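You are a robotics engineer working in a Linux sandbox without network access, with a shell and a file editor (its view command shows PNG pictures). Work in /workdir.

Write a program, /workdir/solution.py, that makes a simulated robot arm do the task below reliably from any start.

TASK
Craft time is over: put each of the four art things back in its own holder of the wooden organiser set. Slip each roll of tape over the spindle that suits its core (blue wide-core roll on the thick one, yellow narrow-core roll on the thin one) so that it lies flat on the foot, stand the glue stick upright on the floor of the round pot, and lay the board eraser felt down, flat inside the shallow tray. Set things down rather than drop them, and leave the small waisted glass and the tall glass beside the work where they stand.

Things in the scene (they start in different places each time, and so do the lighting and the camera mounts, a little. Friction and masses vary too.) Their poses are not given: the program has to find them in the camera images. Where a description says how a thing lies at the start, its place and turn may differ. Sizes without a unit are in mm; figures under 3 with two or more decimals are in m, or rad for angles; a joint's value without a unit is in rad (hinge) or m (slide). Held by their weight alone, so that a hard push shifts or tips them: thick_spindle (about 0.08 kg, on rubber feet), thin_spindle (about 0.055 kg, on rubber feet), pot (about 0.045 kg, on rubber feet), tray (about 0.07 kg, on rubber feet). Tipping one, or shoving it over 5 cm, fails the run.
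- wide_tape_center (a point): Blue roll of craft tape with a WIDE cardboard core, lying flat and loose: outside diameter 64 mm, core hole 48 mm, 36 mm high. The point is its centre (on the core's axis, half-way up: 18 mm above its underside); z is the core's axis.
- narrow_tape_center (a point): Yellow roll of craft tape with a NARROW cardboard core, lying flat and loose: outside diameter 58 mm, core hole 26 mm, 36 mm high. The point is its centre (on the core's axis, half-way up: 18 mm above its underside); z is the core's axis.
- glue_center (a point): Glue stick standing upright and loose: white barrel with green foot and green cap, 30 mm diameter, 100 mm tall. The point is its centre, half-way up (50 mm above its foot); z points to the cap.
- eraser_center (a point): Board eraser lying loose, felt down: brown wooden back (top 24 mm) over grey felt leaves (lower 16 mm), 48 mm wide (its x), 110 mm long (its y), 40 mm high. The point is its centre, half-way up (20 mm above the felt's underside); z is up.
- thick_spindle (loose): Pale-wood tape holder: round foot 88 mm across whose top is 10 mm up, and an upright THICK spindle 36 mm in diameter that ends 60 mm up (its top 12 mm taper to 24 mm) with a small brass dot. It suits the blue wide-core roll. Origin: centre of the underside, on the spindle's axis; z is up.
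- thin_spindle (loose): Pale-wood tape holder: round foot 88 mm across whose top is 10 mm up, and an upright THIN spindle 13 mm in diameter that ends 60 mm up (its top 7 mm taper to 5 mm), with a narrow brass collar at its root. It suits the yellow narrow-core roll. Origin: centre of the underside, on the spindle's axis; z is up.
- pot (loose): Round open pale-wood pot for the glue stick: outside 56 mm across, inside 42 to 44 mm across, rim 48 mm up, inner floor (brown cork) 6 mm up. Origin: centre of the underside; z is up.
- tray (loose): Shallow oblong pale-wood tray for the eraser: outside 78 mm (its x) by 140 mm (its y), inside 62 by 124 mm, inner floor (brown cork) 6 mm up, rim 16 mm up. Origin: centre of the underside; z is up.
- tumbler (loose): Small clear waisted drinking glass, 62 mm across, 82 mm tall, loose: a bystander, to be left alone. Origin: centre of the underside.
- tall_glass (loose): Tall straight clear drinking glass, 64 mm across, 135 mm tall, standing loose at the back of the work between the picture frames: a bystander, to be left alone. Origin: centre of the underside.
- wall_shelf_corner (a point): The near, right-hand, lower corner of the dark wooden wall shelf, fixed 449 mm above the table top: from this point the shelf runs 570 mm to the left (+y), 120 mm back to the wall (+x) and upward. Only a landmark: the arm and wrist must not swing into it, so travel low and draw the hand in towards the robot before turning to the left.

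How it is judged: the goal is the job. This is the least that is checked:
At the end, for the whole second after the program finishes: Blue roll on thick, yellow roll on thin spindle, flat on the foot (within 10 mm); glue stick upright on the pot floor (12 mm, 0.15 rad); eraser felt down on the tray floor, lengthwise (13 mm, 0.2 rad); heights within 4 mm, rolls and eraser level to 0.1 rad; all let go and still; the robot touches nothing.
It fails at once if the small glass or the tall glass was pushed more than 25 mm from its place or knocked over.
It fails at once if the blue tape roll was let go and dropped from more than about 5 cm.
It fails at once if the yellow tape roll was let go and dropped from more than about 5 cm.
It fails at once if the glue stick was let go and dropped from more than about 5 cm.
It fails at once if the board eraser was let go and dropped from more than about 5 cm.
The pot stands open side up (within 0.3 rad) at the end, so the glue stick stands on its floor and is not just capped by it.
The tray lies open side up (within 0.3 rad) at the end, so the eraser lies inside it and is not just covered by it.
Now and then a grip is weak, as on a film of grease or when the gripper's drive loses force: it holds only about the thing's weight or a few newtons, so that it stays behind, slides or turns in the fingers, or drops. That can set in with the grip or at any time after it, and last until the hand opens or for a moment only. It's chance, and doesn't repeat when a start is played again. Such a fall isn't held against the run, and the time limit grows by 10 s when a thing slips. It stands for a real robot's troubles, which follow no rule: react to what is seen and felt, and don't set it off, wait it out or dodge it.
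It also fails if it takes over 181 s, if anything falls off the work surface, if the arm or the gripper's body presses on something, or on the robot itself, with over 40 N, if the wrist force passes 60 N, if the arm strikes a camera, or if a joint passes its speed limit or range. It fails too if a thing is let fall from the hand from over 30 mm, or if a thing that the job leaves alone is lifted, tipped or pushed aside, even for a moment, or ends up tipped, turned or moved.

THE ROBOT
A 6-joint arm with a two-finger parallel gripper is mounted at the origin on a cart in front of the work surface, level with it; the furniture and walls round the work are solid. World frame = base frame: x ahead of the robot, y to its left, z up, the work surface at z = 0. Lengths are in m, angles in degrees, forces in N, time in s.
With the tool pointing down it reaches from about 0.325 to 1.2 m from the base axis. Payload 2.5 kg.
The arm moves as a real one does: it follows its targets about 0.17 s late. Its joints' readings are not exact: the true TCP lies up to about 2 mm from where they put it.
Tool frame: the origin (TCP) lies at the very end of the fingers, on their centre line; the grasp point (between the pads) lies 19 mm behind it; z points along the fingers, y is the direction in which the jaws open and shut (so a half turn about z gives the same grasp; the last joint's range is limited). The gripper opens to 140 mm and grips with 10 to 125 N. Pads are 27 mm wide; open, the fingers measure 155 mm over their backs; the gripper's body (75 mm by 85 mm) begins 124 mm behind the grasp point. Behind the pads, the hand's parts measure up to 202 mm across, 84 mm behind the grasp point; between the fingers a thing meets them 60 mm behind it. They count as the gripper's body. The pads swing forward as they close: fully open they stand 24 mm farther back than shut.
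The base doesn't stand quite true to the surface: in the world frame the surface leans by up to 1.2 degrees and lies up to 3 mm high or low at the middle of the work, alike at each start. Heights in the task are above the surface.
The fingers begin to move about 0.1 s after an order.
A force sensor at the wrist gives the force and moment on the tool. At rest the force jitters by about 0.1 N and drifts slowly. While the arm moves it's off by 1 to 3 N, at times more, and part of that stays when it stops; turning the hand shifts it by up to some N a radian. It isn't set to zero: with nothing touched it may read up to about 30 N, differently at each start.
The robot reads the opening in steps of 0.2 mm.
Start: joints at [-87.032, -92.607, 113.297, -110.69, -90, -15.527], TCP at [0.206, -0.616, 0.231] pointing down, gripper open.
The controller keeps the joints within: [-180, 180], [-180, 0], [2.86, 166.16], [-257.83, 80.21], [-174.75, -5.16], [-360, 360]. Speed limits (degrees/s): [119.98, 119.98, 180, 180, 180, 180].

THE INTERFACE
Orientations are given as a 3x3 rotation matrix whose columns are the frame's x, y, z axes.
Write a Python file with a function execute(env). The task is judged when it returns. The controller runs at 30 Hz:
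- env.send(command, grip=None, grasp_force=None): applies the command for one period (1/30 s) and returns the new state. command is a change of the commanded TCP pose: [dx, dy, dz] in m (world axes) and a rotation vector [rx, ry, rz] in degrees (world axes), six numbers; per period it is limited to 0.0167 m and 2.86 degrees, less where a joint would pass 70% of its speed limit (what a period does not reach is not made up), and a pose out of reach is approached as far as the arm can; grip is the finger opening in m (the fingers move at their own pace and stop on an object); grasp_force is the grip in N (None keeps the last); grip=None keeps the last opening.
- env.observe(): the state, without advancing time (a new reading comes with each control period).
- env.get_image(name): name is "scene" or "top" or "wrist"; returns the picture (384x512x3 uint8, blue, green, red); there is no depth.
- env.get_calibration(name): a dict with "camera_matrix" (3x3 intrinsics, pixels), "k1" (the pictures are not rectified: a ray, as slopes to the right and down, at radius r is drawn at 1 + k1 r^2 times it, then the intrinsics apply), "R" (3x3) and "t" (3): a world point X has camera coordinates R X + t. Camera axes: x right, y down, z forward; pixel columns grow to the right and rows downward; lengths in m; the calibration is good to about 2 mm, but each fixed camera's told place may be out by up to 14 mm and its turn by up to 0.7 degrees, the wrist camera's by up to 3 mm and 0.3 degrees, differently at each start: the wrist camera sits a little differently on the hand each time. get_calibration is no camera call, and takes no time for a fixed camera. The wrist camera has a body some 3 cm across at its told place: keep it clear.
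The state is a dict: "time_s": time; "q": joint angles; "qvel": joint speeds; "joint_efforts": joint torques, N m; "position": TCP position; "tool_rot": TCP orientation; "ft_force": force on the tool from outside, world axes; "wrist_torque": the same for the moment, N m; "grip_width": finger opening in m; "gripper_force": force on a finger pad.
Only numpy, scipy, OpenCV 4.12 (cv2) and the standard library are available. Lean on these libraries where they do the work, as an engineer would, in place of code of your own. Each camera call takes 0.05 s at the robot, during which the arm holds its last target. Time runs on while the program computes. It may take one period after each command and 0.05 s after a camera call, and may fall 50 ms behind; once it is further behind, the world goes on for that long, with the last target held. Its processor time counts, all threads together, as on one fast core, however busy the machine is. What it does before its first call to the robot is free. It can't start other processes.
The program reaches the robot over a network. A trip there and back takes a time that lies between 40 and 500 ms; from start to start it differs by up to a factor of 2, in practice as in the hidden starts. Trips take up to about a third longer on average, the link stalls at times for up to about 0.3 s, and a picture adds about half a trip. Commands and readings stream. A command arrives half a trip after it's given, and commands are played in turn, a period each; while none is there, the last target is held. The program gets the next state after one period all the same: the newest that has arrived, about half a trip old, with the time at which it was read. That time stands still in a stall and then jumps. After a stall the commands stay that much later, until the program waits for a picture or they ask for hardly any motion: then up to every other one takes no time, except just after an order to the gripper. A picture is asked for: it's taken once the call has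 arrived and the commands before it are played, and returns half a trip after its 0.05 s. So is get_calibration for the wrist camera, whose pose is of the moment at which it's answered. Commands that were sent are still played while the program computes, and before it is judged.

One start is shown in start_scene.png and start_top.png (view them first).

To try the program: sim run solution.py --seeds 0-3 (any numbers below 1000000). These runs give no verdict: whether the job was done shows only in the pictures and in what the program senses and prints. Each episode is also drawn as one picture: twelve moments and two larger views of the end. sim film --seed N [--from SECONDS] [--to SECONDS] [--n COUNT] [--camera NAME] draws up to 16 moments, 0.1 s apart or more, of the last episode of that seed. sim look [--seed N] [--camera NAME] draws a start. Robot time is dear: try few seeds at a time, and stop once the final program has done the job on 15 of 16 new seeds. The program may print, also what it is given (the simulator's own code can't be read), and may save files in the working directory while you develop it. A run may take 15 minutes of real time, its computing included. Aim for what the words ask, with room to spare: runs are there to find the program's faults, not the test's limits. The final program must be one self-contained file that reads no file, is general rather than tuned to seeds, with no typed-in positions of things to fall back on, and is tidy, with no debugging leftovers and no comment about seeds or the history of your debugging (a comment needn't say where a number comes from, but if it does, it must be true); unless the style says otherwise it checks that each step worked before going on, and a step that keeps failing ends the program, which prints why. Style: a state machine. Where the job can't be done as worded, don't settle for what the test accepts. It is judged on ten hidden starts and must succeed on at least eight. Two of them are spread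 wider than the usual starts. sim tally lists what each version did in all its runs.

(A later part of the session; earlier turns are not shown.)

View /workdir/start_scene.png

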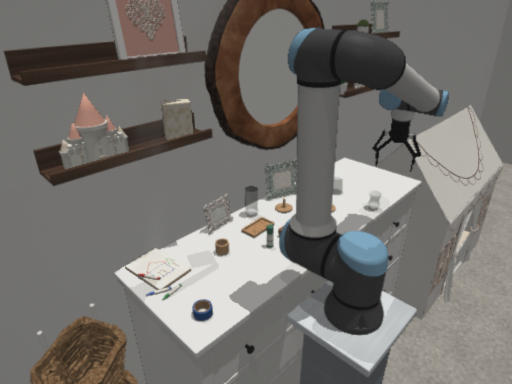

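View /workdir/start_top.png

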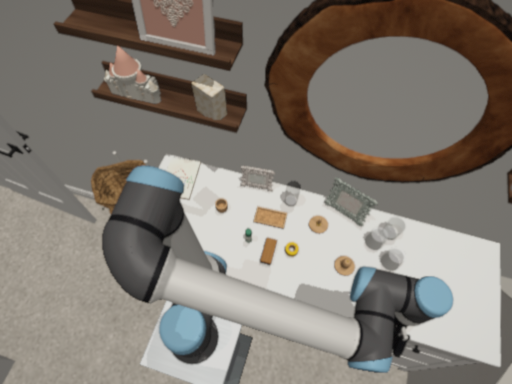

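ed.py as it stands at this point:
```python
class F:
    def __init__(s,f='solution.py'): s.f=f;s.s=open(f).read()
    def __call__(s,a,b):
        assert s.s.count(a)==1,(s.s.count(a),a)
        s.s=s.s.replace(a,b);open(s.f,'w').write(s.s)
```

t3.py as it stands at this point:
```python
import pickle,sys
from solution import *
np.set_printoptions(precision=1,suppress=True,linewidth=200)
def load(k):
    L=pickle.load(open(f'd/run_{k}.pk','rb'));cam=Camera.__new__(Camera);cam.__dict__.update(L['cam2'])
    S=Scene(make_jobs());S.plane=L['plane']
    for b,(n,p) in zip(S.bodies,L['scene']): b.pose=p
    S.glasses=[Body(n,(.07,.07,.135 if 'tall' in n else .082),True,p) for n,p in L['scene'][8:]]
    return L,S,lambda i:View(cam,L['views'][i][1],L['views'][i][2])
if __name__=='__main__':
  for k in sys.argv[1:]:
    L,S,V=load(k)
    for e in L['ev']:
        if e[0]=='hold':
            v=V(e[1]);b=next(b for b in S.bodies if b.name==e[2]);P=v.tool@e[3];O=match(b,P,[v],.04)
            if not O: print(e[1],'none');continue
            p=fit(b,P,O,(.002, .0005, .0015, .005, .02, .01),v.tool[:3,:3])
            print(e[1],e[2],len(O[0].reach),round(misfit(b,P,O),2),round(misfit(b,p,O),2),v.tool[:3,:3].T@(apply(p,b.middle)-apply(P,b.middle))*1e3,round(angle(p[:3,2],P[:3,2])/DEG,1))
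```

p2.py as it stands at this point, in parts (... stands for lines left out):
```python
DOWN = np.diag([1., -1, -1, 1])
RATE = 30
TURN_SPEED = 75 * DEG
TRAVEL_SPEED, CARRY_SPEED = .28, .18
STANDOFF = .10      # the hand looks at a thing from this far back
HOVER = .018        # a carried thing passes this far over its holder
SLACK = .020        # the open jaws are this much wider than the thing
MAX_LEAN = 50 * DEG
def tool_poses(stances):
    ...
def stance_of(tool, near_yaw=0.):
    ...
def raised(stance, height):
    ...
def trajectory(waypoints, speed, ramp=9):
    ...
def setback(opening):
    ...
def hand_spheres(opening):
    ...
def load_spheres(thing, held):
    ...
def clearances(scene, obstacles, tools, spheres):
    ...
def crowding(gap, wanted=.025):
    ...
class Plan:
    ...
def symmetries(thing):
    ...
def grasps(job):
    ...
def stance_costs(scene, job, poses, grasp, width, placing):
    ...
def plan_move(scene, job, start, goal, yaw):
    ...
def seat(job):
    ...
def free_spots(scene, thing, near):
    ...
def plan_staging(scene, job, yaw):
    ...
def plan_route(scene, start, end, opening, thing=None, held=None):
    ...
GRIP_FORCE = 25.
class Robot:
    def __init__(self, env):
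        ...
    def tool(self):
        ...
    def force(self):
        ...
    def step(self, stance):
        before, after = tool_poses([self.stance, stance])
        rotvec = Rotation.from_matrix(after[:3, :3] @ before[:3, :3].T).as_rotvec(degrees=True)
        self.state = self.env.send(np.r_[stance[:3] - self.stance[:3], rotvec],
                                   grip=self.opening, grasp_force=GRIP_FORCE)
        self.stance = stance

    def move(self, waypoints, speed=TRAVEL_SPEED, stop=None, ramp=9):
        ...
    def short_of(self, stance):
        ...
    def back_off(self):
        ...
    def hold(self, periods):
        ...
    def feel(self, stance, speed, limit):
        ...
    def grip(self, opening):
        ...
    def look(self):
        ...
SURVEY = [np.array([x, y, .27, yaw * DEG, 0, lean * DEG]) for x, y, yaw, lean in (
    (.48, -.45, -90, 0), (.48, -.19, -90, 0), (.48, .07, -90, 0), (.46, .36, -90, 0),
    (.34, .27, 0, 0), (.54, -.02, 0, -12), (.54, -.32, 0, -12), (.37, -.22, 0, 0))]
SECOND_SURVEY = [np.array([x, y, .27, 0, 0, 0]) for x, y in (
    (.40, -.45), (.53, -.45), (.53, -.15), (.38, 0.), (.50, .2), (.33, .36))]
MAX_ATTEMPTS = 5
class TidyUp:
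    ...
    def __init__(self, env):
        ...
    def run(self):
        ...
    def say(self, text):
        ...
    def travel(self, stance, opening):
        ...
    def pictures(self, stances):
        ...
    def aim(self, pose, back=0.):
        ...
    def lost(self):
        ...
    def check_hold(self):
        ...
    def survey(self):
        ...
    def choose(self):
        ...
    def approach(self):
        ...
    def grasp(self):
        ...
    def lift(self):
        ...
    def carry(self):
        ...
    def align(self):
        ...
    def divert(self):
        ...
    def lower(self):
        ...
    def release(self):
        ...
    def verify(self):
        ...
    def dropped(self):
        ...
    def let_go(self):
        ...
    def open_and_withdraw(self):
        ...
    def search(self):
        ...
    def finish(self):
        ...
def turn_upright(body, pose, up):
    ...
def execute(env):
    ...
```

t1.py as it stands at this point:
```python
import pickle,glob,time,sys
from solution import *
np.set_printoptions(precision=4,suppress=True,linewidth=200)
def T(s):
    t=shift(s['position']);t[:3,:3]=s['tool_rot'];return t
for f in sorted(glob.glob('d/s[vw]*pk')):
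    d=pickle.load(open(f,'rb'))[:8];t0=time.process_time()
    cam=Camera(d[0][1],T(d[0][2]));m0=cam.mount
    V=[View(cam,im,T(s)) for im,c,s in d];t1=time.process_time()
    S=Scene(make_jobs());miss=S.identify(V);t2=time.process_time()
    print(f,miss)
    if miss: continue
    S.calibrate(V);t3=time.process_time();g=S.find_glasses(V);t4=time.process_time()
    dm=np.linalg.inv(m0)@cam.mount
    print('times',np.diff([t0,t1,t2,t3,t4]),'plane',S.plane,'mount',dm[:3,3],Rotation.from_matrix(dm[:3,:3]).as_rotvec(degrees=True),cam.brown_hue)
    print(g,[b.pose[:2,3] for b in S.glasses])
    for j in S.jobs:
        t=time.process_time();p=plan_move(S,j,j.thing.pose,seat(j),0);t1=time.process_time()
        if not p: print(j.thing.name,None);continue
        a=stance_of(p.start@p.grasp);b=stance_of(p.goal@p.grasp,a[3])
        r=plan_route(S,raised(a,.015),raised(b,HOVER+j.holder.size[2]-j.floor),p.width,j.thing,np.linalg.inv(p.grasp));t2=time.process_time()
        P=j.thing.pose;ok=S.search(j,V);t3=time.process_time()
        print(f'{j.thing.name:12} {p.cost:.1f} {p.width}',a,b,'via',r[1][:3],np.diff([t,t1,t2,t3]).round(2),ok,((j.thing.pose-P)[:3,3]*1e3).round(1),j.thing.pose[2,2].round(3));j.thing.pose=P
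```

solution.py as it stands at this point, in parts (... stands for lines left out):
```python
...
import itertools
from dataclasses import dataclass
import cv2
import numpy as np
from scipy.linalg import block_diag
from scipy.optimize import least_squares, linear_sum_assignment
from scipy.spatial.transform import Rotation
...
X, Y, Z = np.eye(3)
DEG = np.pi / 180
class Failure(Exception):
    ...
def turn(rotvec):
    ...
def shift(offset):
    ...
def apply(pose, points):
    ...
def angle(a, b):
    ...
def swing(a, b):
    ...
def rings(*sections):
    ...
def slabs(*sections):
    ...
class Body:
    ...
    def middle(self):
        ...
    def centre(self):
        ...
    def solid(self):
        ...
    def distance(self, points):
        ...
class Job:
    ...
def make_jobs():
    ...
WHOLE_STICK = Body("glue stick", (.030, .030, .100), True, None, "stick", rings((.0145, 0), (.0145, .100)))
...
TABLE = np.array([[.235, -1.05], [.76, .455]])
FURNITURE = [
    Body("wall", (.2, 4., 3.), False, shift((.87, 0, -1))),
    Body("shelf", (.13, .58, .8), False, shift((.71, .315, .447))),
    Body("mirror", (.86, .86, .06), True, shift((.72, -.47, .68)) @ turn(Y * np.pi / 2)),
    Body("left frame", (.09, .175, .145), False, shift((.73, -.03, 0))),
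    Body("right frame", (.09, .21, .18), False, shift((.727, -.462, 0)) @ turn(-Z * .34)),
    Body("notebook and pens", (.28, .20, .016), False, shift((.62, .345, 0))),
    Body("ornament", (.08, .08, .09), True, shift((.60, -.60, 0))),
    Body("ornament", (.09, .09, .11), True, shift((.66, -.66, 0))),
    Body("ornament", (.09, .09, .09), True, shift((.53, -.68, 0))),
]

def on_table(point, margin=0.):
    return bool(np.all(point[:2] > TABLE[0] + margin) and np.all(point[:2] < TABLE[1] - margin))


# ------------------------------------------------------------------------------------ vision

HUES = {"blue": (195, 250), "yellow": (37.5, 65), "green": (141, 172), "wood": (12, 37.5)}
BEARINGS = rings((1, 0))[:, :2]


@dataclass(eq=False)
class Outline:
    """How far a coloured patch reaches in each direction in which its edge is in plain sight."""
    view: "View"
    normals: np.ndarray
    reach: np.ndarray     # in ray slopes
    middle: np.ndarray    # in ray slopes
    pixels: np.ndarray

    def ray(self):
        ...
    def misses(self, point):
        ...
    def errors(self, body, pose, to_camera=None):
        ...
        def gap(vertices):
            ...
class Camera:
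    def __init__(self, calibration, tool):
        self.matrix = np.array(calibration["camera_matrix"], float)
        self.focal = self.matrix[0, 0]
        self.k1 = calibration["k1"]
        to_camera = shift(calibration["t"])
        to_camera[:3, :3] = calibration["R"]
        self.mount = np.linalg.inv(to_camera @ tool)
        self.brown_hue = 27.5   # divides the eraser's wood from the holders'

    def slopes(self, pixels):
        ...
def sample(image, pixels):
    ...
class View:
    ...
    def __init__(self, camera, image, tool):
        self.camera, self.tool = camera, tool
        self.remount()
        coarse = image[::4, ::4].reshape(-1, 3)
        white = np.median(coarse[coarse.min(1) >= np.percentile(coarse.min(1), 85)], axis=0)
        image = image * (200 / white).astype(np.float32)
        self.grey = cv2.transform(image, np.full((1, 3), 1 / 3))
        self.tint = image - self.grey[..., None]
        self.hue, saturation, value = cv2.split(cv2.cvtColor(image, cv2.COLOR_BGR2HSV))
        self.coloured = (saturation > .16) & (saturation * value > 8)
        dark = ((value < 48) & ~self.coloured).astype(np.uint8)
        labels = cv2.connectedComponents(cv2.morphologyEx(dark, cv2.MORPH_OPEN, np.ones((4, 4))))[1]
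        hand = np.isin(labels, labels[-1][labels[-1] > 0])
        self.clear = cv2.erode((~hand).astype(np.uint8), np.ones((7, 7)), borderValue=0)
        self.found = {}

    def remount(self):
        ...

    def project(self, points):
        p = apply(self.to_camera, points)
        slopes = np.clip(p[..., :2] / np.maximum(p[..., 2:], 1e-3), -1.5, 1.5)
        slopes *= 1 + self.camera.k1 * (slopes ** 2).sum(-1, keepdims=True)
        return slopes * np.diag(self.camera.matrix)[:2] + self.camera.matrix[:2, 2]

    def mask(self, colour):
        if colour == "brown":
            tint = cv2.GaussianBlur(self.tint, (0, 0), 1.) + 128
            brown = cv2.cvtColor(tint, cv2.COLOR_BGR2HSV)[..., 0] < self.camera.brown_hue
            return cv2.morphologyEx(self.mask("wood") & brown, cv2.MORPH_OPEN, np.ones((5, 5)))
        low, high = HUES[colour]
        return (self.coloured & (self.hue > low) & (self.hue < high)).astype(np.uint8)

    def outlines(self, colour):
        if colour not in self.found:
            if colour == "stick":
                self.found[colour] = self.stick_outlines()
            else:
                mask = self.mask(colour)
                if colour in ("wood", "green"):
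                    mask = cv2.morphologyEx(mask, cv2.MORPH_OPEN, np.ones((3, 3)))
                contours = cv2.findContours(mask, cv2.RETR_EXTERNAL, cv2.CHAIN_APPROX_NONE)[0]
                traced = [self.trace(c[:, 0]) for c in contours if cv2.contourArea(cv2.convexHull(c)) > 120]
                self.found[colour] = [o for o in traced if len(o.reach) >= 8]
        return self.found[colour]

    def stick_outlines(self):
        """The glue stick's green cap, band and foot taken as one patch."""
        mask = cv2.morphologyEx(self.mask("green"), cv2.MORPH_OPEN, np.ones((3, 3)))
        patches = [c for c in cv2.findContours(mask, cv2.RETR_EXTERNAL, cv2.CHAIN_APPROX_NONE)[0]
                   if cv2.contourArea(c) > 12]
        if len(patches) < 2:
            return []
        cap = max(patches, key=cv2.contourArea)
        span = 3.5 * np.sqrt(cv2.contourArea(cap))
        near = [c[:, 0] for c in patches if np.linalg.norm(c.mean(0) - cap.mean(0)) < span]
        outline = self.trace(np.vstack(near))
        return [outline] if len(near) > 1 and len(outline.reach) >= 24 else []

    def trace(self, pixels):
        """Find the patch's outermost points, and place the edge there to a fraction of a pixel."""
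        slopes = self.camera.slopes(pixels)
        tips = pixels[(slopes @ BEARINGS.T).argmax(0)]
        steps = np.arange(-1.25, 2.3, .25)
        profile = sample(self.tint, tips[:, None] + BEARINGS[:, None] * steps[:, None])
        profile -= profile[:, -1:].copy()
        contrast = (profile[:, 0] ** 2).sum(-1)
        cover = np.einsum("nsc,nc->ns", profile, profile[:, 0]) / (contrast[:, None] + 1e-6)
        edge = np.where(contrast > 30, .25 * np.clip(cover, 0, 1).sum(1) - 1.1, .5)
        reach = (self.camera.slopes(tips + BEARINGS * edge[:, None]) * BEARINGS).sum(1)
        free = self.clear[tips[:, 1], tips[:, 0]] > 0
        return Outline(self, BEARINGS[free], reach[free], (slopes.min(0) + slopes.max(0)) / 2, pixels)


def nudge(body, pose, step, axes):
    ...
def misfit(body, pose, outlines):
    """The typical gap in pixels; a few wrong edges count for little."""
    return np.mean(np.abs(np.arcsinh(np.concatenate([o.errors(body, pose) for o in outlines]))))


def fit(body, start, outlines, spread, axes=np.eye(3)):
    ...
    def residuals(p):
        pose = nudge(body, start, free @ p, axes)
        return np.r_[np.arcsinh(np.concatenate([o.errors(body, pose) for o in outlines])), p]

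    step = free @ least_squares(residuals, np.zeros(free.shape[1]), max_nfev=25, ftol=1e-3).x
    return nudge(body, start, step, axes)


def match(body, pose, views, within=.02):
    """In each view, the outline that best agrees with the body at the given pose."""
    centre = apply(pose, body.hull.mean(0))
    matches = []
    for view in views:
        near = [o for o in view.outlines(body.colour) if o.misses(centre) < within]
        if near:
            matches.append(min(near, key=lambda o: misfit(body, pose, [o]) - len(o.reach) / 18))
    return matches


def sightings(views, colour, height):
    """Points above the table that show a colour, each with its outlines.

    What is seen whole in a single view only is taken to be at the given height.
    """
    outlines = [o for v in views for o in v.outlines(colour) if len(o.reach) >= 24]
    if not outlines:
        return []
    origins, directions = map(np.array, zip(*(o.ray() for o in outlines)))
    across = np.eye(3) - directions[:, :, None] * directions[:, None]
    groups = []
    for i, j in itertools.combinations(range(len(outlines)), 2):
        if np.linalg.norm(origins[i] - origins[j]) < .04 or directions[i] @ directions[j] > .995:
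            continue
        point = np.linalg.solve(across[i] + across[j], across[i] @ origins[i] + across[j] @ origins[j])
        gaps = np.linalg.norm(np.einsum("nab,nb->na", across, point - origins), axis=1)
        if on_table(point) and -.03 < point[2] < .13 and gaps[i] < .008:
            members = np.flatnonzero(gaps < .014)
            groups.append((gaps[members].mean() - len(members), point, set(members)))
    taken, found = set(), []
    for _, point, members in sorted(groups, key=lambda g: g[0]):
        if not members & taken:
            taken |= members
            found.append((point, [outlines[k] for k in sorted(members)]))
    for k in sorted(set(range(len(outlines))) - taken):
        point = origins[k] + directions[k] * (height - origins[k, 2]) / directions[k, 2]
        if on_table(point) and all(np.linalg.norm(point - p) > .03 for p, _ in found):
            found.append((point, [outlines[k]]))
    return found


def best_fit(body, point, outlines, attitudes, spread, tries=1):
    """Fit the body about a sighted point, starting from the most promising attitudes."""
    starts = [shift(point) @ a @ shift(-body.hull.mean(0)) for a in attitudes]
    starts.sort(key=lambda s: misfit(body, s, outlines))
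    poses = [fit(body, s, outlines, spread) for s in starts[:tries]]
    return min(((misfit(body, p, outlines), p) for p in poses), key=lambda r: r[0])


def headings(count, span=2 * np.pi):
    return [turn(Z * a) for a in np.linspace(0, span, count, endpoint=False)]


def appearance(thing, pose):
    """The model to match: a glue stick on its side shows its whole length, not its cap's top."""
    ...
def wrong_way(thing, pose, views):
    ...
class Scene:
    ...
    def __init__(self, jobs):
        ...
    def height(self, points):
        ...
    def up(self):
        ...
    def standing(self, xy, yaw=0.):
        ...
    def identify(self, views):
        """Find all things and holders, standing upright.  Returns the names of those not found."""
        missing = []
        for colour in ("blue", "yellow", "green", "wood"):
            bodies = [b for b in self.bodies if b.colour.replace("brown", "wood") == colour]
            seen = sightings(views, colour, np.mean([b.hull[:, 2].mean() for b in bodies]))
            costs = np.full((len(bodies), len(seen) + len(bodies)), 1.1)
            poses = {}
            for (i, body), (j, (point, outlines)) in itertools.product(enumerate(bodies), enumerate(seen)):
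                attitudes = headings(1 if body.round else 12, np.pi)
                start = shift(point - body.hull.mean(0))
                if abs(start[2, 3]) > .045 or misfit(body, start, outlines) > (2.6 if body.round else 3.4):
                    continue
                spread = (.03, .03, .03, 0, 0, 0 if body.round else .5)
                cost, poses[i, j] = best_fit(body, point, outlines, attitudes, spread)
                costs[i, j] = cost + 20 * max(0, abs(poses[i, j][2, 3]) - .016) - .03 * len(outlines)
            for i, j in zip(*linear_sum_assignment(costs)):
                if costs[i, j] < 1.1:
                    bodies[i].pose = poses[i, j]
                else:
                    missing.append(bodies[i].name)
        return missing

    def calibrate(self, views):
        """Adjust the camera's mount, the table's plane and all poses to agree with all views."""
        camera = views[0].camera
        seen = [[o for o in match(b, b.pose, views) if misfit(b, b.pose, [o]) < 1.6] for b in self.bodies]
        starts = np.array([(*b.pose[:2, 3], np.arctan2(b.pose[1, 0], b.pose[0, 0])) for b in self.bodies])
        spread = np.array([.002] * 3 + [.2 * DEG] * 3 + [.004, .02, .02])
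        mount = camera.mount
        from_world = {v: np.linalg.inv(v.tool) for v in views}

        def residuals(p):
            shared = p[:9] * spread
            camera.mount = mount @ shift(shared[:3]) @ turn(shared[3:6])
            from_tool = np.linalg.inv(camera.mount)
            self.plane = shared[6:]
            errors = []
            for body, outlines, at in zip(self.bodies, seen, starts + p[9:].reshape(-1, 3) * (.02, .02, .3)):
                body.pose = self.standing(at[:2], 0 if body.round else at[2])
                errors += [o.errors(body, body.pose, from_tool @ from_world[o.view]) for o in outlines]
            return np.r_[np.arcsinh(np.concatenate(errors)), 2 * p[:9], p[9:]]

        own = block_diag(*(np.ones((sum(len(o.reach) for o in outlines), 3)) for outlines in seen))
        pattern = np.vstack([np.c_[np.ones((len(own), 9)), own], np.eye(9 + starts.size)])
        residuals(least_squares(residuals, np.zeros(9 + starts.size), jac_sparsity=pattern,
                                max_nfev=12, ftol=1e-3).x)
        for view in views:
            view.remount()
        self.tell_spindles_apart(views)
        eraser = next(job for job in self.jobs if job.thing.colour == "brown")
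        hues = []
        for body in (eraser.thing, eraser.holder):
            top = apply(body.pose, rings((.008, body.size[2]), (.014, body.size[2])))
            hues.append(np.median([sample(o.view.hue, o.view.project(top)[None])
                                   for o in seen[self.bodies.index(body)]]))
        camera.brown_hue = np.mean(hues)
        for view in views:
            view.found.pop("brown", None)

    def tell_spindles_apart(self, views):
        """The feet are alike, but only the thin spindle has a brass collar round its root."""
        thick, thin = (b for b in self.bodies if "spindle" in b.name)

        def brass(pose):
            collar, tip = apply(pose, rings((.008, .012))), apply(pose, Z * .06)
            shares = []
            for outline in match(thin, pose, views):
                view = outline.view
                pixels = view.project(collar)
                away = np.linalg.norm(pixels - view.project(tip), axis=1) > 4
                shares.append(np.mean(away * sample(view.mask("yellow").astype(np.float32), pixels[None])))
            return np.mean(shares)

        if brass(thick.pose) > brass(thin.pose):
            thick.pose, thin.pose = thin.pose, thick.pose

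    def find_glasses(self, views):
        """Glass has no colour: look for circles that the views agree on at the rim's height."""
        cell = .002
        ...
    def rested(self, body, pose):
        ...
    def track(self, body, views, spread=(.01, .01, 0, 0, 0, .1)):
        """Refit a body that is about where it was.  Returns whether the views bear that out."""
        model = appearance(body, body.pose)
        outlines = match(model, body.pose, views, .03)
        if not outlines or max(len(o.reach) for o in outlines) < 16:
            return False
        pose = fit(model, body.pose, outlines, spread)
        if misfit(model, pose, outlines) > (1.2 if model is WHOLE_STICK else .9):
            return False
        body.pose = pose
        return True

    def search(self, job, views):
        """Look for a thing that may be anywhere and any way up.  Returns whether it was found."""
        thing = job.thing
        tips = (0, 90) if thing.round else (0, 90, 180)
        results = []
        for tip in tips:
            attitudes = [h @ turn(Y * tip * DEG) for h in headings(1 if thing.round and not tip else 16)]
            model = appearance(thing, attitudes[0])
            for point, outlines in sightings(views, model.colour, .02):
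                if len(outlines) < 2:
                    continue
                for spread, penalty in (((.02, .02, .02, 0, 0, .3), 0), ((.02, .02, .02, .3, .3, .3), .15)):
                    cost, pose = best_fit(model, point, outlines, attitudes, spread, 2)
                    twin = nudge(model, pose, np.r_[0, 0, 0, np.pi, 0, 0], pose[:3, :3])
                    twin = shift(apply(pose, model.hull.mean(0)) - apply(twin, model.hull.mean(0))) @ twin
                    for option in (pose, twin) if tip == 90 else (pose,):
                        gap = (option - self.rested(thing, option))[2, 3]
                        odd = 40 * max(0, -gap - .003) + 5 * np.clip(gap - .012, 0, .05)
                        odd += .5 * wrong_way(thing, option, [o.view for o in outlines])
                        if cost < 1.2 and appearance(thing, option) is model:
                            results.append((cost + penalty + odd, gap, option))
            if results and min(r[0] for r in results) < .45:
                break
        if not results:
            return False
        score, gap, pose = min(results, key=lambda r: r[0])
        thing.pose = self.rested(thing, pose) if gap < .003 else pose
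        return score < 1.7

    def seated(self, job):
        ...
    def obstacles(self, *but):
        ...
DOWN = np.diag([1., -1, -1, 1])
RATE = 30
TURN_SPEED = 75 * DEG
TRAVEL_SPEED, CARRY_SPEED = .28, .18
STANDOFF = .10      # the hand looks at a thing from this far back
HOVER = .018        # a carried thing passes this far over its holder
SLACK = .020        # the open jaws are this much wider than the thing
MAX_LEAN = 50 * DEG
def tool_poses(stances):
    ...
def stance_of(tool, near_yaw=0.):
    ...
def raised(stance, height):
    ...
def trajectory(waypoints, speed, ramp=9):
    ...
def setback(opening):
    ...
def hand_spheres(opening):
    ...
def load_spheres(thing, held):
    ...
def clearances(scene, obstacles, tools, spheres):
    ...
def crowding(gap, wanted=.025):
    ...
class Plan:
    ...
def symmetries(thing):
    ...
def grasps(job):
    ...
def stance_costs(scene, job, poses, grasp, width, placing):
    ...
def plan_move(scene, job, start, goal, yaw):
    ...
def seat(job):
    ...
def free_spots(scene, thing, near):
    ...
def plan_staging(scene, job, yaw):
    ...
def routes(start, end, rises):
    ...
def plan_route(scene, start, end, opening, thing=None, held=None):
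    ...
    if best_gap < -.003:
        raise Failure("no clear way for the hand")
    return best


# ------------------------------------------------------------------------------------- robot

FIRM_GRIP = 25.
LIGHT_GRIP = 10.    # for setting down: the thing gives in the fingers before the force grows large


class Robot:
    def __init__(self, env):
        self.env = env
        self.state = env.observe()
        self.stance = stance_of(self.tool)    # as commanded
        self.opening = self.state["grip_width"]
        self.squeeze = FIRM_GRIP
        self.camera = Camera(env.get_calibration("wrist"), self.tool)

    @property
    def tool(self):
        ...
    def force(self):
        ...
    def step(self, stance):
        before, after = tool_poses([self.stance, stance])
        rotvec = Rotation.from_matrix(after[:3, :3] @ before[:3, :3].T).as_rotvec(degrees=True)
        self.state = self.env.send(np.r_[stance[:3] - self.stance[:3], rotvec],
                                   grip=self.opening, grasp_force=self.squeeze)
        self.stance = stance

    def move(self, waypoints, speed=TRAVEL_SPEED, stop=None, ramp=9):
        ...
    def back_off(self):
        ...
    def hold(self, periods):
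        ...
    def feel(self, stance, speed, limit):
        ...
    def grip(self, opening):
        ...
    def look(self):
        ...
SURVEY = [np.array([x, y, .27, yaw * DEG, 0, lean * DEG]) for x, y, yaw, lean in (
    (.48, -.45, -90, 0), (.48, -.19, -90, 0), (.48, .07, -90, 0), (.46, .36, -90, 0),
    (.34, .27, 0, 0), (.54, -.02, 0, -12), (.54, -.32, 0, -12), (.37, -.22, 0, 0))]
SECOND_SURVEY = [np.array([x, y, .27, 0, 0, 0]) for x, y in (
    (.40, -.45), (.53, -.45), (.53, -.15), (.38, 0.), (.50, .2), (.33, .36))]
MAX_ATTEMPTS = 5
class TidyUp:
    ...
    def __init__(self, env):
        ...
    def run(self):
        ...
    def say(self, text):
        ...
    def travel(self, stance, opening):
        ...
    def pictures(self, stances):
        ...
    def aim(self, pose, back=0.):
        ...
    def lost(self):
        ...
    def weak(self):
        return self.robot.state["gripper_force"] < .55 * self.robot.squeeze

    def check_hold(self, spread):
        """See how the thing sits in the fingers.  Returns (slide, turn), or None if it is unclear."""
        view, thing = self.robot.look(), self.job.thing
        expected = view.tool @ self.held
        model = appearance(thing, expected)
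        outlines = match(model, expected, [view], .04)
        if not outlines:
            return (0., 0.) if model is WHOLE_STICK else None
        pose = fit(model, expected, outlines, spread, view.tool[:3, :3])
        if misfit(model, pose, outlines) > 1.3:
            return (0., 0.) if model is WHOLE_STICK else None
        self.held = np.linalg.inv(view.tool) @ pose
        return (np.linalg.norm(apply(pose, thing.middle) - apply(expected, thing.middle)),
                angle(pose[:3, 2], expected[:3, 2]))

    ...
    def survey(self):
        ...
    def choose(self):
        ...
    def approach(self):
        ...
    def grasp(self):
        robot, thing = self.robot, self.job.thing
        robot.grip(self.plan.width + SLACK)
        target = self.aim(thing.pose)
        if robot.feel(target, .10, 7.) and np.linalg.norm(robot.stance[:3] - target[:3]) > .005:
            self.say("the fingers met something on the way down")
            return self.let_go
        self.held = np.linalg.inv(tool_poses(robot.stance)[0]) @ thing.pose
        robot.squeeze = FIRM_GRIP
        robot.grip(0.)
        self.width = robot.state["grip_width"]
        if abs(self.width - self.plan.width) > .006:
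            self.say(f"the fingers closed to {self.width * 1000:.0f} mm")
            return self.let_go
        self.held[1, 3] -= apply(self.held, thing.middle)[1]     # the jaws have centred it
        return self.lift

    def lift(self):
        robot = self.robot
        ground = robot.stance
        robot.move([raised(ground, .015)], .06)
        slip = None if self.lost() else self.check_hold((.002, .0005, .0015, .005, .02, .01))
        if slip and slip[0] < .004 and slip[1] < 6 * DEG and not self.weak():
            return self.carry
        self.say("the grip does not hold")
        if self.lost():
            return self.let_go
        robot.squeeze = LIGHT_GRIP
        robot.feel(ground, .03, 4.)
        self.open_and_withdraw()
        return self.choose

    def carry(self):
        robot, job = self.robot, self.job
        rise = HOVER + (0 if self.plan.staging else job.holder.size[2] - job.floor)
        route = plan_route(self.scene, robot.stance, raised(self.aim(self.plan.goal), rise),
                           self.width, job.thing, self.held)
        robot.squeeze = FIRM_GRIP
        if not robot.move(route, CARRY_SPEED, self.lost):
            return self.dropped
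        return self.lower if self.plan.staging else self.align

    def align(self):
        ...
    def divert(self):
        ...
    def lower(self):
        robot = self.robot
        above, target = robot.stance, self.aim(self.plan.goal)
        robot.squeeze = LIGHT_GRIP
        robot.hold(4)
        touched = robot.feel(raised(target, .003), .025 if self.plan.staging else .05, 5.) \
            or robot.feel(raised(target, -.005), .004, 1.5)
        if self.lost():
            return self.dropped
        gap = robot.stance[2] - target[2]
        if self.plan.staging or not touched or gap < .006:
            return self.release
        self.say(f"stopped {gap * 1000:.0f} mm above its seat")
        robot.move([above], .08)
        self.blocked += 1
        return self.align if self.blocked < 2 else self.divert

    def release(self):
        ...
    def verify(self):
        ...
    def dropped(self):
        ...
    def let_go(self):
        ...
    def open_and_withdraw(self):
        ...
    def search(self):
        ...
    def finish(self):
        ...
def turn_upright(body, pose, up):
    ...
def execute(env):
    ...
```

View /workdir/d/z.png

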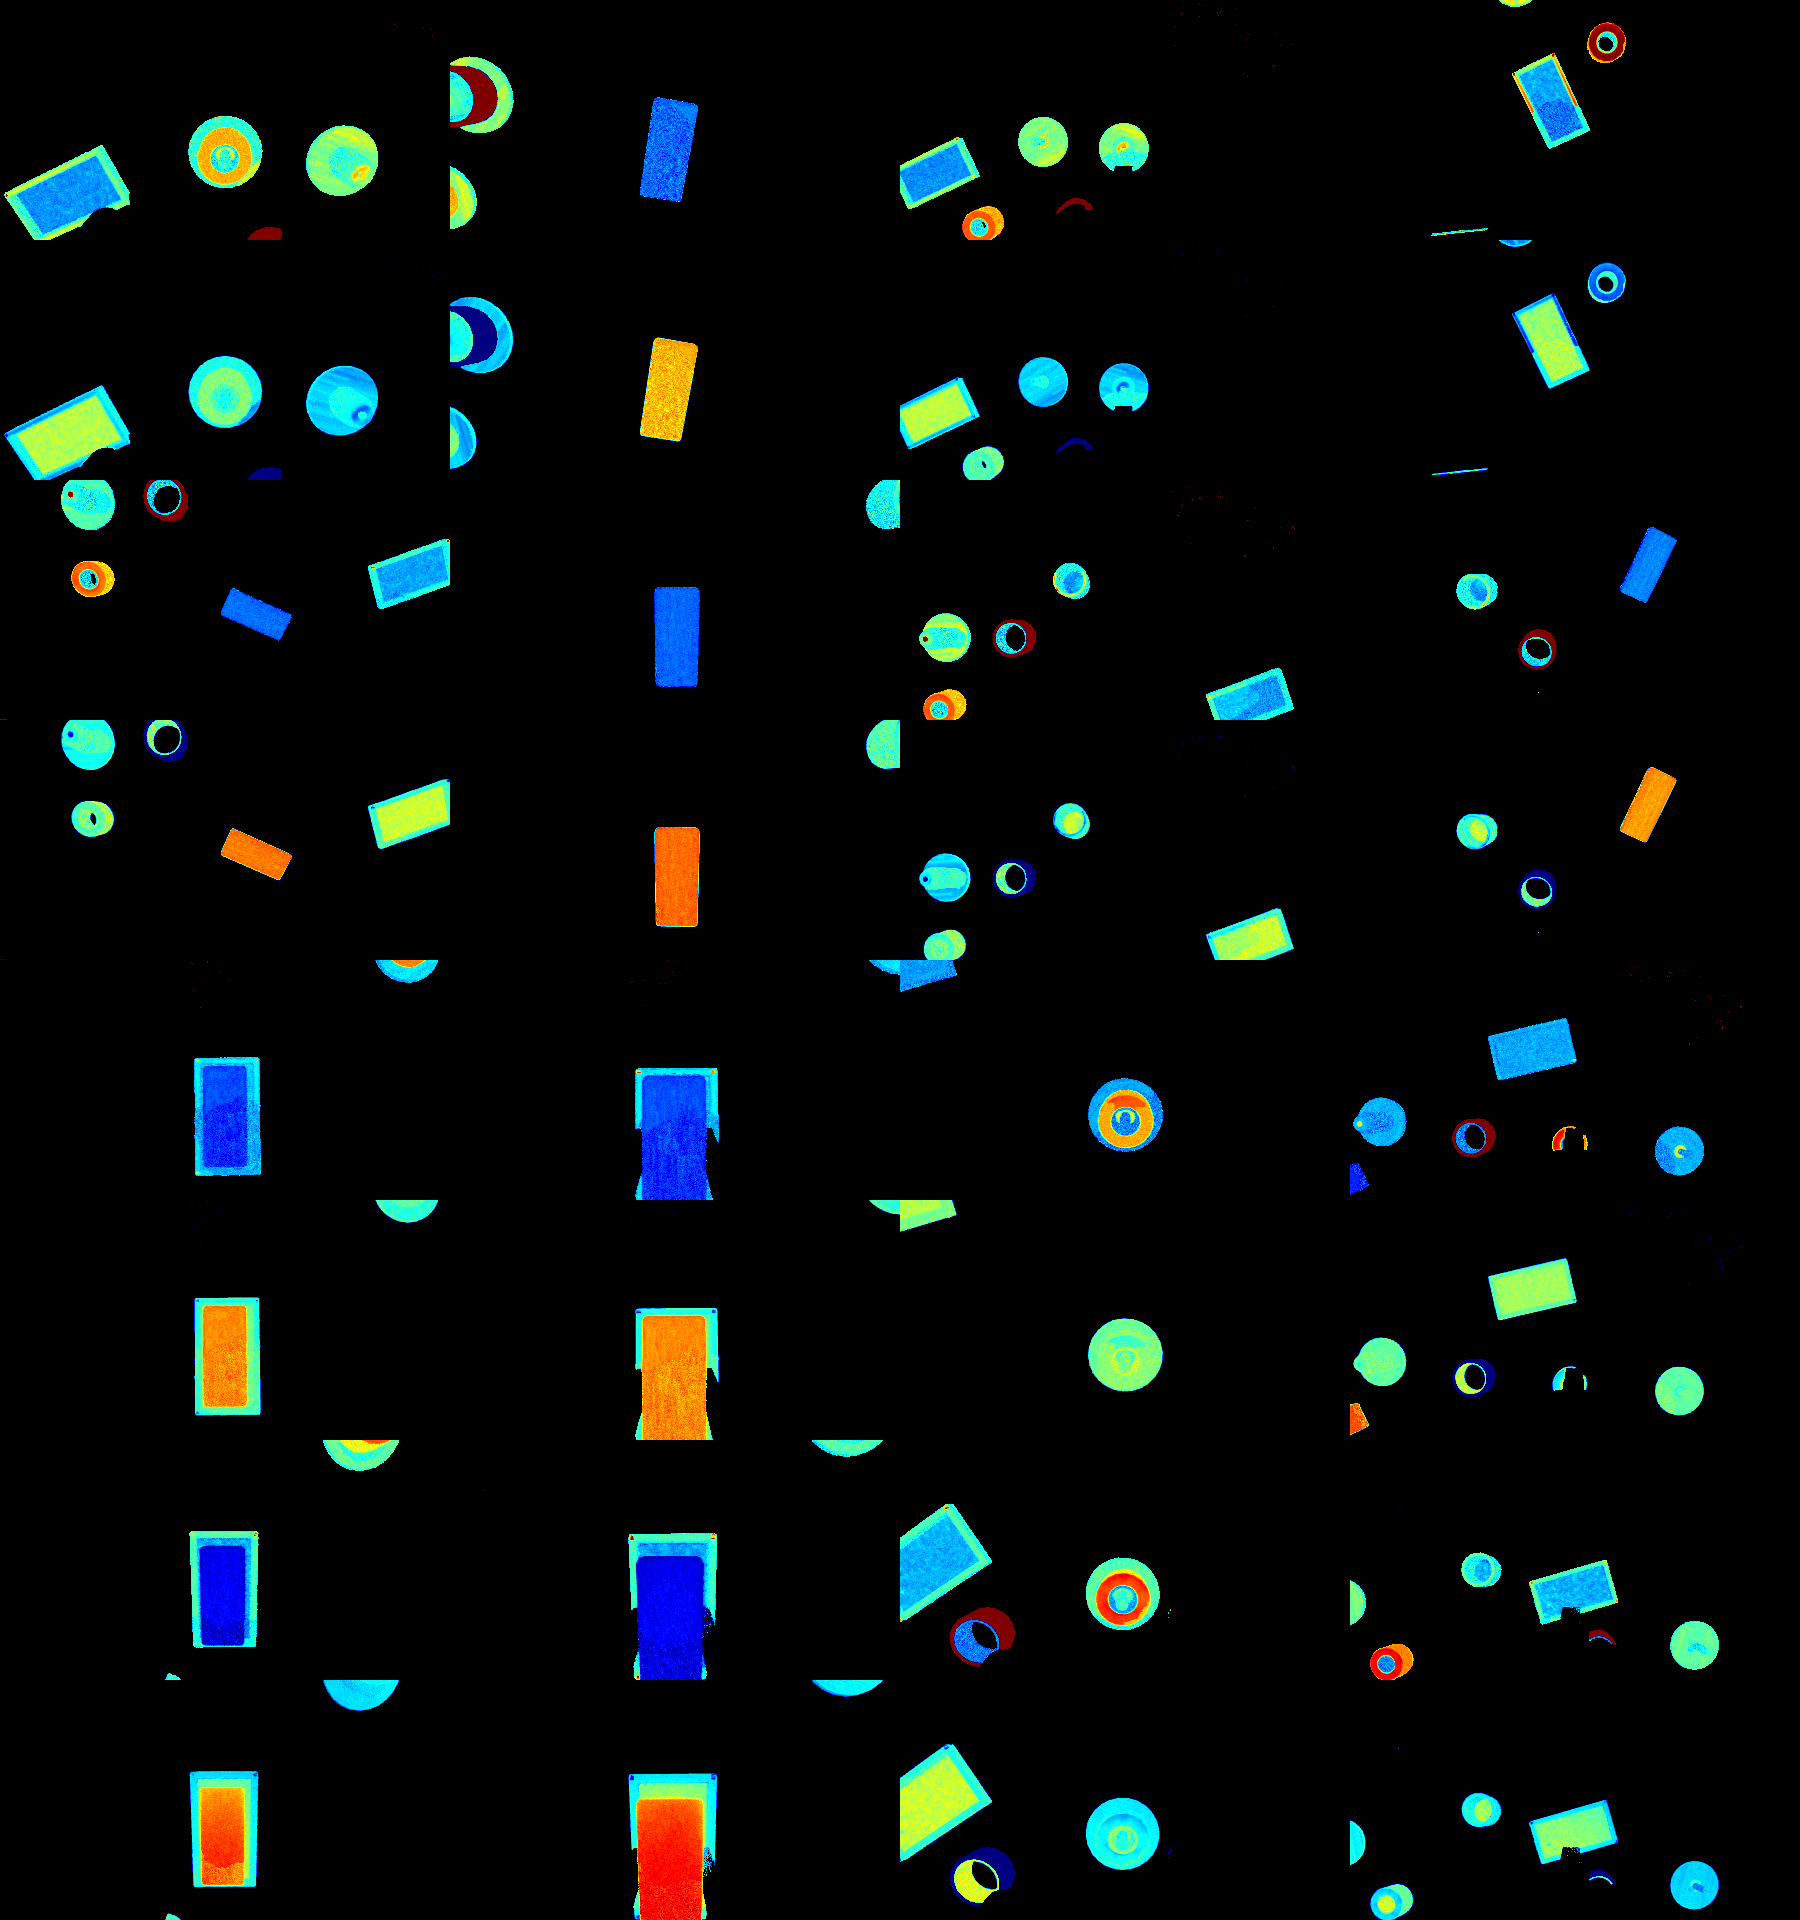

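```bash
cd /workdir; python3 - <<'E'
from ed import F
R=F()
def between(a,b,new):
    i=R.s.index(a);j=R.s.index(b,i);R(R.s[i:j],new)
R('HUES = {"blue": (195, 250), "yellow": (37.5, 65), "green": (141, 172), "wood": (12, 37.5)}','HUES = {"blue": (195, 250), "green": (141, 172), "wood": (12, 65)}    # degrees')
R("""        self.brown_hue = 27.5   # divides the eraser's wood from the holders'
""","")
R("""        dark = ((value""","""        self.yellowness = self.hue + 30 * saturation
        blurred = cv2.GaussianBlur(image, (0, 0), .8) + 1
        self.redness = cv2.log(blurred[..., 2] / blurred[..., 1])
        dark = ((value""")
between("    def mask(self, colour):","    def stick_outlines",'''    def mask(self, colour):
        low, high = HUES[colour]
        return (self.coloured & (self.hue > low) & (self.hue < high)).astype(np.uint8)

    def masks(self, colour):
        """Where yellow or brown ends and pale wood begins depends on the light: try several limits."""
        if colour == "blue":
            return [self.mask(colour)]
        masks = [self.mask("green" if colour == "green" else "wood")]
        if colour == "yellow":
            masks = [masks[0] & (self.yellowness > limit) for limit in (49, 55, 61)]
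        if colour == "brown":
            masks += [masks[0] & (self.redness > limit) for limit in (.33, .37, .41, .45)]
        return [cv2.morphologyEx(m, cv2.MORPH_OPEN, np.ones((3, 3))) for m in masks]

    def outlines(self, colour):
        if colour not in self.found:
            self.found[colour] = self.stick_outlines() if colour == "stick" else self.patch_outlines(colour)
        return self.found[colour]

    def patch_outlines(self, colour):
        patches = {}
        for mask in self.masks(colour):
            for contour in cv2.findContours(mask, cv2.RETR_EXTERNAL, cv2.CHAIN_APPROX_NONE)[0]:
                if cv2.contourArea(cv2.convexHull(contour)) > 120:
                    patches.setdefault(cv2.boundingRect(contour), contour[:, 0])
        return [o for o in map(self.trace, patches.values()) if len(o.reach) >= 8]

''')
R("""        mask = cv2.morphologyEx(self.mask("green"), cv2.MORPH_OPEN, np.ones((3, 3)))
        patches = [c for c in cv2.findContours(mask, cv2.RETR_EXTERNAL, cv2.CHAIN_APPROX_NONE)[0]
                   if cv2.contourArea(c) > 12]""","""        contours = cv2.findContours(self.masks("green")[0], cv2.RETR_EXTERNAL, cv2.CHAIN_APPROX_NONE)[0]
        patches = [c for c in contours if cv2.contourArea(c) > 12]""")
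between("def match(","def sightings",'''def match(body, pose, views, within=.02):
    """In each view, the outline that best agrees with the body at the given pose."""
    centre = apply(pose, body.hull.mean(0))
    matches = []
    for view in views:
        near = [o for o in view.outlines(body.colour) if o.misses(centre) < within]
        if near:
            matches.append(min(near, key=lambda o: misfit(body, pose, [o]) - len(o.reach) / 36))
    return matches


def refit(body, start, views, spread, axes=np.eye(3), within=.03):
    """Match and fit in turn.  Returns (misfit, pose, outlines); the misfit is inf if nothing shows."""
    result = np.inf, start, []
    for _ in range(2):
        outlines = match(body, result[1], views, within)
        if not outlines or outlines == result[2]:
            break
        pose = fit(body, start, outlines, spread, axes)
        result = misfit(body, pose, outlines), pose, outlines
    return result


''')
R('''show a colour, each with its outlines.''','''show a colour, each with the views that see it whole.''')
R("found.append((point, [outlines[k] for k in sorted(members)]))","found.append((point, list(dict.fromkeys(outlines[k].view for k in sorted(members)))))")
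R("found.append((point, [outlines[k]]))","found.append((point, [outlines[k].view]))")
between("def best_fit","def headings",'''def best_fit(body, point, views, attitudes, spread, tries=1):
    """Fit the body about a sighted point, starting from the most promising attitudes."""
    starts = [shift(point) @ a @ shift(-body.hull.mean(0)) for a in attitudes]
    starts.sort(key=lambda s: misfit(body, s, match(body, s, views)))
    return min((refit(body, s, views, spread)[:2] for s in starts[:tries]), key=lambda r: r[0])


''')
between("            for (i, body), (j, (point, outlines))","            for i, j in zip(*lin",'''            for (i, body), (j, (point, witnesses)) in itertools.product(enumerate(bodies), enumerate(seen)):
                start = shift(point - body.hull.mean(0))
                outlines = match(body, start, witnesses)
                if abs(start[2, 3]) > .045 or not outlines or misfit(body, start, outlines) > 3.2 \\
                        or any(np.linalg.norm((point - b.centre)[:2]) < .03 for b in found):
                    continue
                attitudes = headings(1 if body.round else 12, np.pi)
                spread = (.03, .03, .03, 0, 0, 0 if body.round else .5)
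                cost, poses[i, j] = best_fit(body, point, witnesses, attitudes, spread)
                costs[i, j] = cost + 20 * max(0, abs(poses[i, j][2, 3]) - .016) - .03 * len(witnesses)
''')
R("        missing = []\n","        found = []\n")
R("""                    bodies[i].pose = poses[i, j]
                else:
                    missing.append(bodies[i].name)
        return missing""","""                    bodies[i].pose = poses[i, j]
                    found.append(bodies[i])
        return [b.name for b in self.bodies if b not in found]""")
between("        eraser = next(job","    def tell_spindles","\n")
between("            collar, tip = apply","        if brass(thick","""            collar, foot = apply(pose, rings((.008, .012))), apply(pose, rings((.03, .01)))
            excess = []
            for view in (o.view for o in match(thin, pose, views)):
                pixels = view.project(collar)
                off_tip = np.linalg.norm(pixels - view.project(apply(pose, Z * .06)), axis=1) > 4
                wood = np.median(sample(view.yellowness, view.project(foot)[None]))
                excess.append(np.mean(off_tip * np.clip(sample(view.yellowness, pixels[None]) - wood, 0, 15)))
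            return np.median(excess or [0])

""")
between("        outlines = match(model, body.pose, views, .03)","        body.pose = pose","""        error, pose, outlines = refit(model, body.pose, views, spread)
        if error > (1.2 if model is WHOLE_STICK else .9) or max(len(o.reach) for o in outlines) < 16:
            return False
""")
R("""            for point, outlines in sightings(views, model.colour, .02):
                if len(outlines) < 2:""","""            for point, witnesses in sightings(views, model.colour, .02):
                if len(witnesses) < 2:""")
R("best_fit(model, point, outlines, attitudes, spread, 2)","best_fit(model, point, witnesses, attitudes, spread, 2)")
R("[o.view for o in outlines])","witnesses)")
between("        outlines = match(model, expected, [view], .04)","        self.held = np.linalg.inv(view.tool)","""        error, pose, _ = refit(model, expected, [view], spread, view.tool[:3, :3], .04)
        if error > 1.3:
            return (0., 0.) if model is WHOLE_STICK else None
""")
R('''    """The typical gap in pixels; a few wrong edges count for little."""
''','''    """The typical gap in pixels; a few wrong edges count for little."""
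    if not outlines:
        return np.inf
''')
R("abs(start[2, 3]) > .045 or not outlines or misfit","abs(start[2, 3]) > .045 or misfit")
between("FIRM_GRIP = 25.","\n\n\nclass Robot","GRIP_FORCE = 12.    # light, so that a blocked thing gives in the fingers before the force grows large")
R("grasp_force=self.squeeze","grasp_force=GRIP_FORCE")
R("        self.squeeze = FIRM_GRIP\n","")
R.s=R.s.replace("        robot.squeeze = FIRM_GRIP\n","").replace("        robot.squeeze = LIGHT_GRIP\n","").replace("        robot.hold(4)\n","")
R(".55 * self.robot.squeeze",".6 * GRIP_FORCE")
R("raised(target, -.005), .004, 1.5)","raised(target, -.005), .003, 1.5)")
R("""        return Outline(self, BEARINGS[free], reach[free], (slopes.min(0) + slopes.max(0)) / 2, pixels)""","""        return Outline(self, BEARINGS[free], reach[free], (slopes.min(0) + slopes.max(0)) / 2)""")
R("    pixels: np.ndarray\n","")
E
cat > t5.py <<'E'
from t3 import *
import glob,time
def T(s):
    t=shift(s['position']);t[:3,:3]=s['tool_rot'];return t
def sets():
    for f in sorted(glob.glob('d/s[vw]*pk')):
        d=pickle.load(open(f,'rb'))[:8];cam=Camera(d[0][1],T(d[0][2]))
        yield f,[View(cam,im,T(s)) for im,c,s in d],[]
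    for f in sorted(glob.glob('d/run*pk')):
        L=pickle.load(open(f,'rb'));cam=Camera.__new__(Camera);cam.__dict__.update(L['cam'])
        yield f,[View(cam,v[1],v[2]) for v in L['views'][:8]],[v for v in L['views'] if v[3]=='approach']
if __name__=='__main__':
  for f,V,_ in sets():
    if sys.argv[1:] and not any(a in f for a in sys.argv[1:]): continue
    t=time.process_time();S=Scene(make_jobs());m=S.identify(V);t=time.process_time()-t
    if m: print(f,m);continue
    S.calibrate(V);g=S.find_glasses(V)
    print(f,round(t,1),g,S.plane*1e3,' '.join(f"{b.name.split()[0]}:{len(O)}/{np.median([misfit(b,b.pose,[o]) for o in O]):.2f}" for b in S.bodies for O in [match(b,b.pose,V)]),S.bodies[1].pose[:2,3]*1e3)
E
OMP_NUM_THREADS=1 python3 t5.py
cat > t6.py <<'E'
from t5 import *
D=[]
for f,V,A in sets():
    S=Scene(make_jobs())
    if S.identify(V): continue
    S.calibrate(V);b=S.bodies[4]
    W=[View(V[0].camera,v[1],v[2]) for v in A]
    g=[[o for o in match(b,b.pose,V) if misfit(b,b.pose,[o])<1]]+[[o] for o in match(b,b.pose,W) if misfit(b,b.pose,[o])<1.2 and len(o.reach)>30][:2]
    D+=[(b,b.pose,x) for x in g]
print(len(D))
p0=np.array([(22.5,54,19),(24,52,35),(22.5,54,38),(21,54.5,40)])
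def res(p):
    h=slabs(*((p0+p[:p0.size].reshape(p0.shape))/1e3));r=[]
    for (b,P,os),q in zip(D,p[p0.size:].reshape(-1,3)):
        b.hull=h;P=P@shift((q[0]/1e3,q[1]/1e3,0))@turn(Z*q[2]*.01)
        r+=[np.arcsinh(o.errors(b,P))*(2 if len(os)==1 else 1) for o in os]
    w=np.ones(p0.shape)*.5;w[-1,-1]=20
    return np.r_[np.concatenate(r),p[:p0.size]*w.ravel(),p[p0.size:]*.1]
r=least_squares(res,np.zeros(p0.size+3*len(D)));print(p0+r.x[:p0.size].reshape(p0.shape),np.abs(r.fun).mean())
E
OMP_NUM_THREADS=1 python3 t6.py
```

```text
d/sv0_3898.pk 1.4 [] [-3.  -0.3  9.2] blue:7/0.26 thick:6/0.25 yellow:5/0.26 thin:3/0.23 eraser:5/0.29 tray:4/0.41 glue:2/0.03 pot:5/0.24 [542.9  29.5]
d/sv1_5900.pk 1.3 [] [-4.4 -0.8  8.3] blue:5/0.42 thick:5/0.23 yellow:6/0.31 thin:4/0.21 eraser:2/0.37 tray:2/0.37 glue:6/0.12 pot:7/0.27 [ 632.8 -318.7]
d/sv2_3947.pk 1.4 [] [-2.6 -0.8  8.2] blue:5/0.25 thick:5/0.23 yellow:7/0.32 thin:5/0.21 eraser:7/0.34 tray:3/0.22 glue:2/0.05 pot:7/0.26 [514.2 112.5]
d/sw0_5900.pk 1.0 [] [-4.3 -2.3  4.1] blue:4/0.34 thick:5/0.19 yellow:4/0.27 thin:5/0.18 eraser:3/0.33 tray:3/0.32 glue:5/0.03 pot:6/0.24 [ 633.2 -319.3]
d/sw1_4870.pk 1.1 [] [-3.1 -1.1  5.8] blue:6/0.27 thick:3/0.20 yellow:4/0.27 thin:3/0.17 eraser:3/0.35 tray:5/0.29 glue:4/0.03 pot:5/0.22 [466.3 229.3]
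d/sw2_3898.pk 0.8 [] [-3.7 -4.5  7.6] blue:6/0.21 thick:5/0.29 yellow:4/0.35 thin:3/0.16 eraser:5/0.30 tray:3/0.26 glue:3/0.03 pot:6/0.22 [543.4  29.5]
d/run_1151.pk 1.0 [] [-5.5 -2.1  5.3] blue:4/0.63 thick:5/0.26 yellow:4/0.25 thin:3/0.20 eraser:3/0.26 tray:4/0.27 glue:3/0.06 pot:5/0.19 [541.5 105. ]
d/run_290.pk 1.0 [] [-5.4  1.7  5.7] blue:6/0.24 thick:5/0.29 yellow:4/0.36 thin:3/0.15 eraser:3/0.28 tray:3/0.27 glue:3/0.02 pot:3/0.15 [549.1   6.1]
d/run_3557.pk 1.8 [] [-5.1 -3.7  7.1] blue:3/0.26 thick:4/0.20 yellow:5/0.28 thin:5/0.18 eraser:4/0.27 tray:5/0.34 glue:3/0.05 pot:3/0.25 [ 564.6 -315. ]
d/run_3898.pk 0.7 [] [-5.3 -1.4  6.5] blue:6/0.21 thick:5/0.30 yellow:4/0.30 thin:3/0.21 eraser:5/0.34 tray:3/0.32 glue:3/0.03 pot:6/0.32 [543.2  29.5]
15
[[22.5 54.  19.5]
 [23.5 51.6 38.5]
 [21.8 53.9 38.6]
 [19.2 54.1 40. ]] 0.3013877049294626
```

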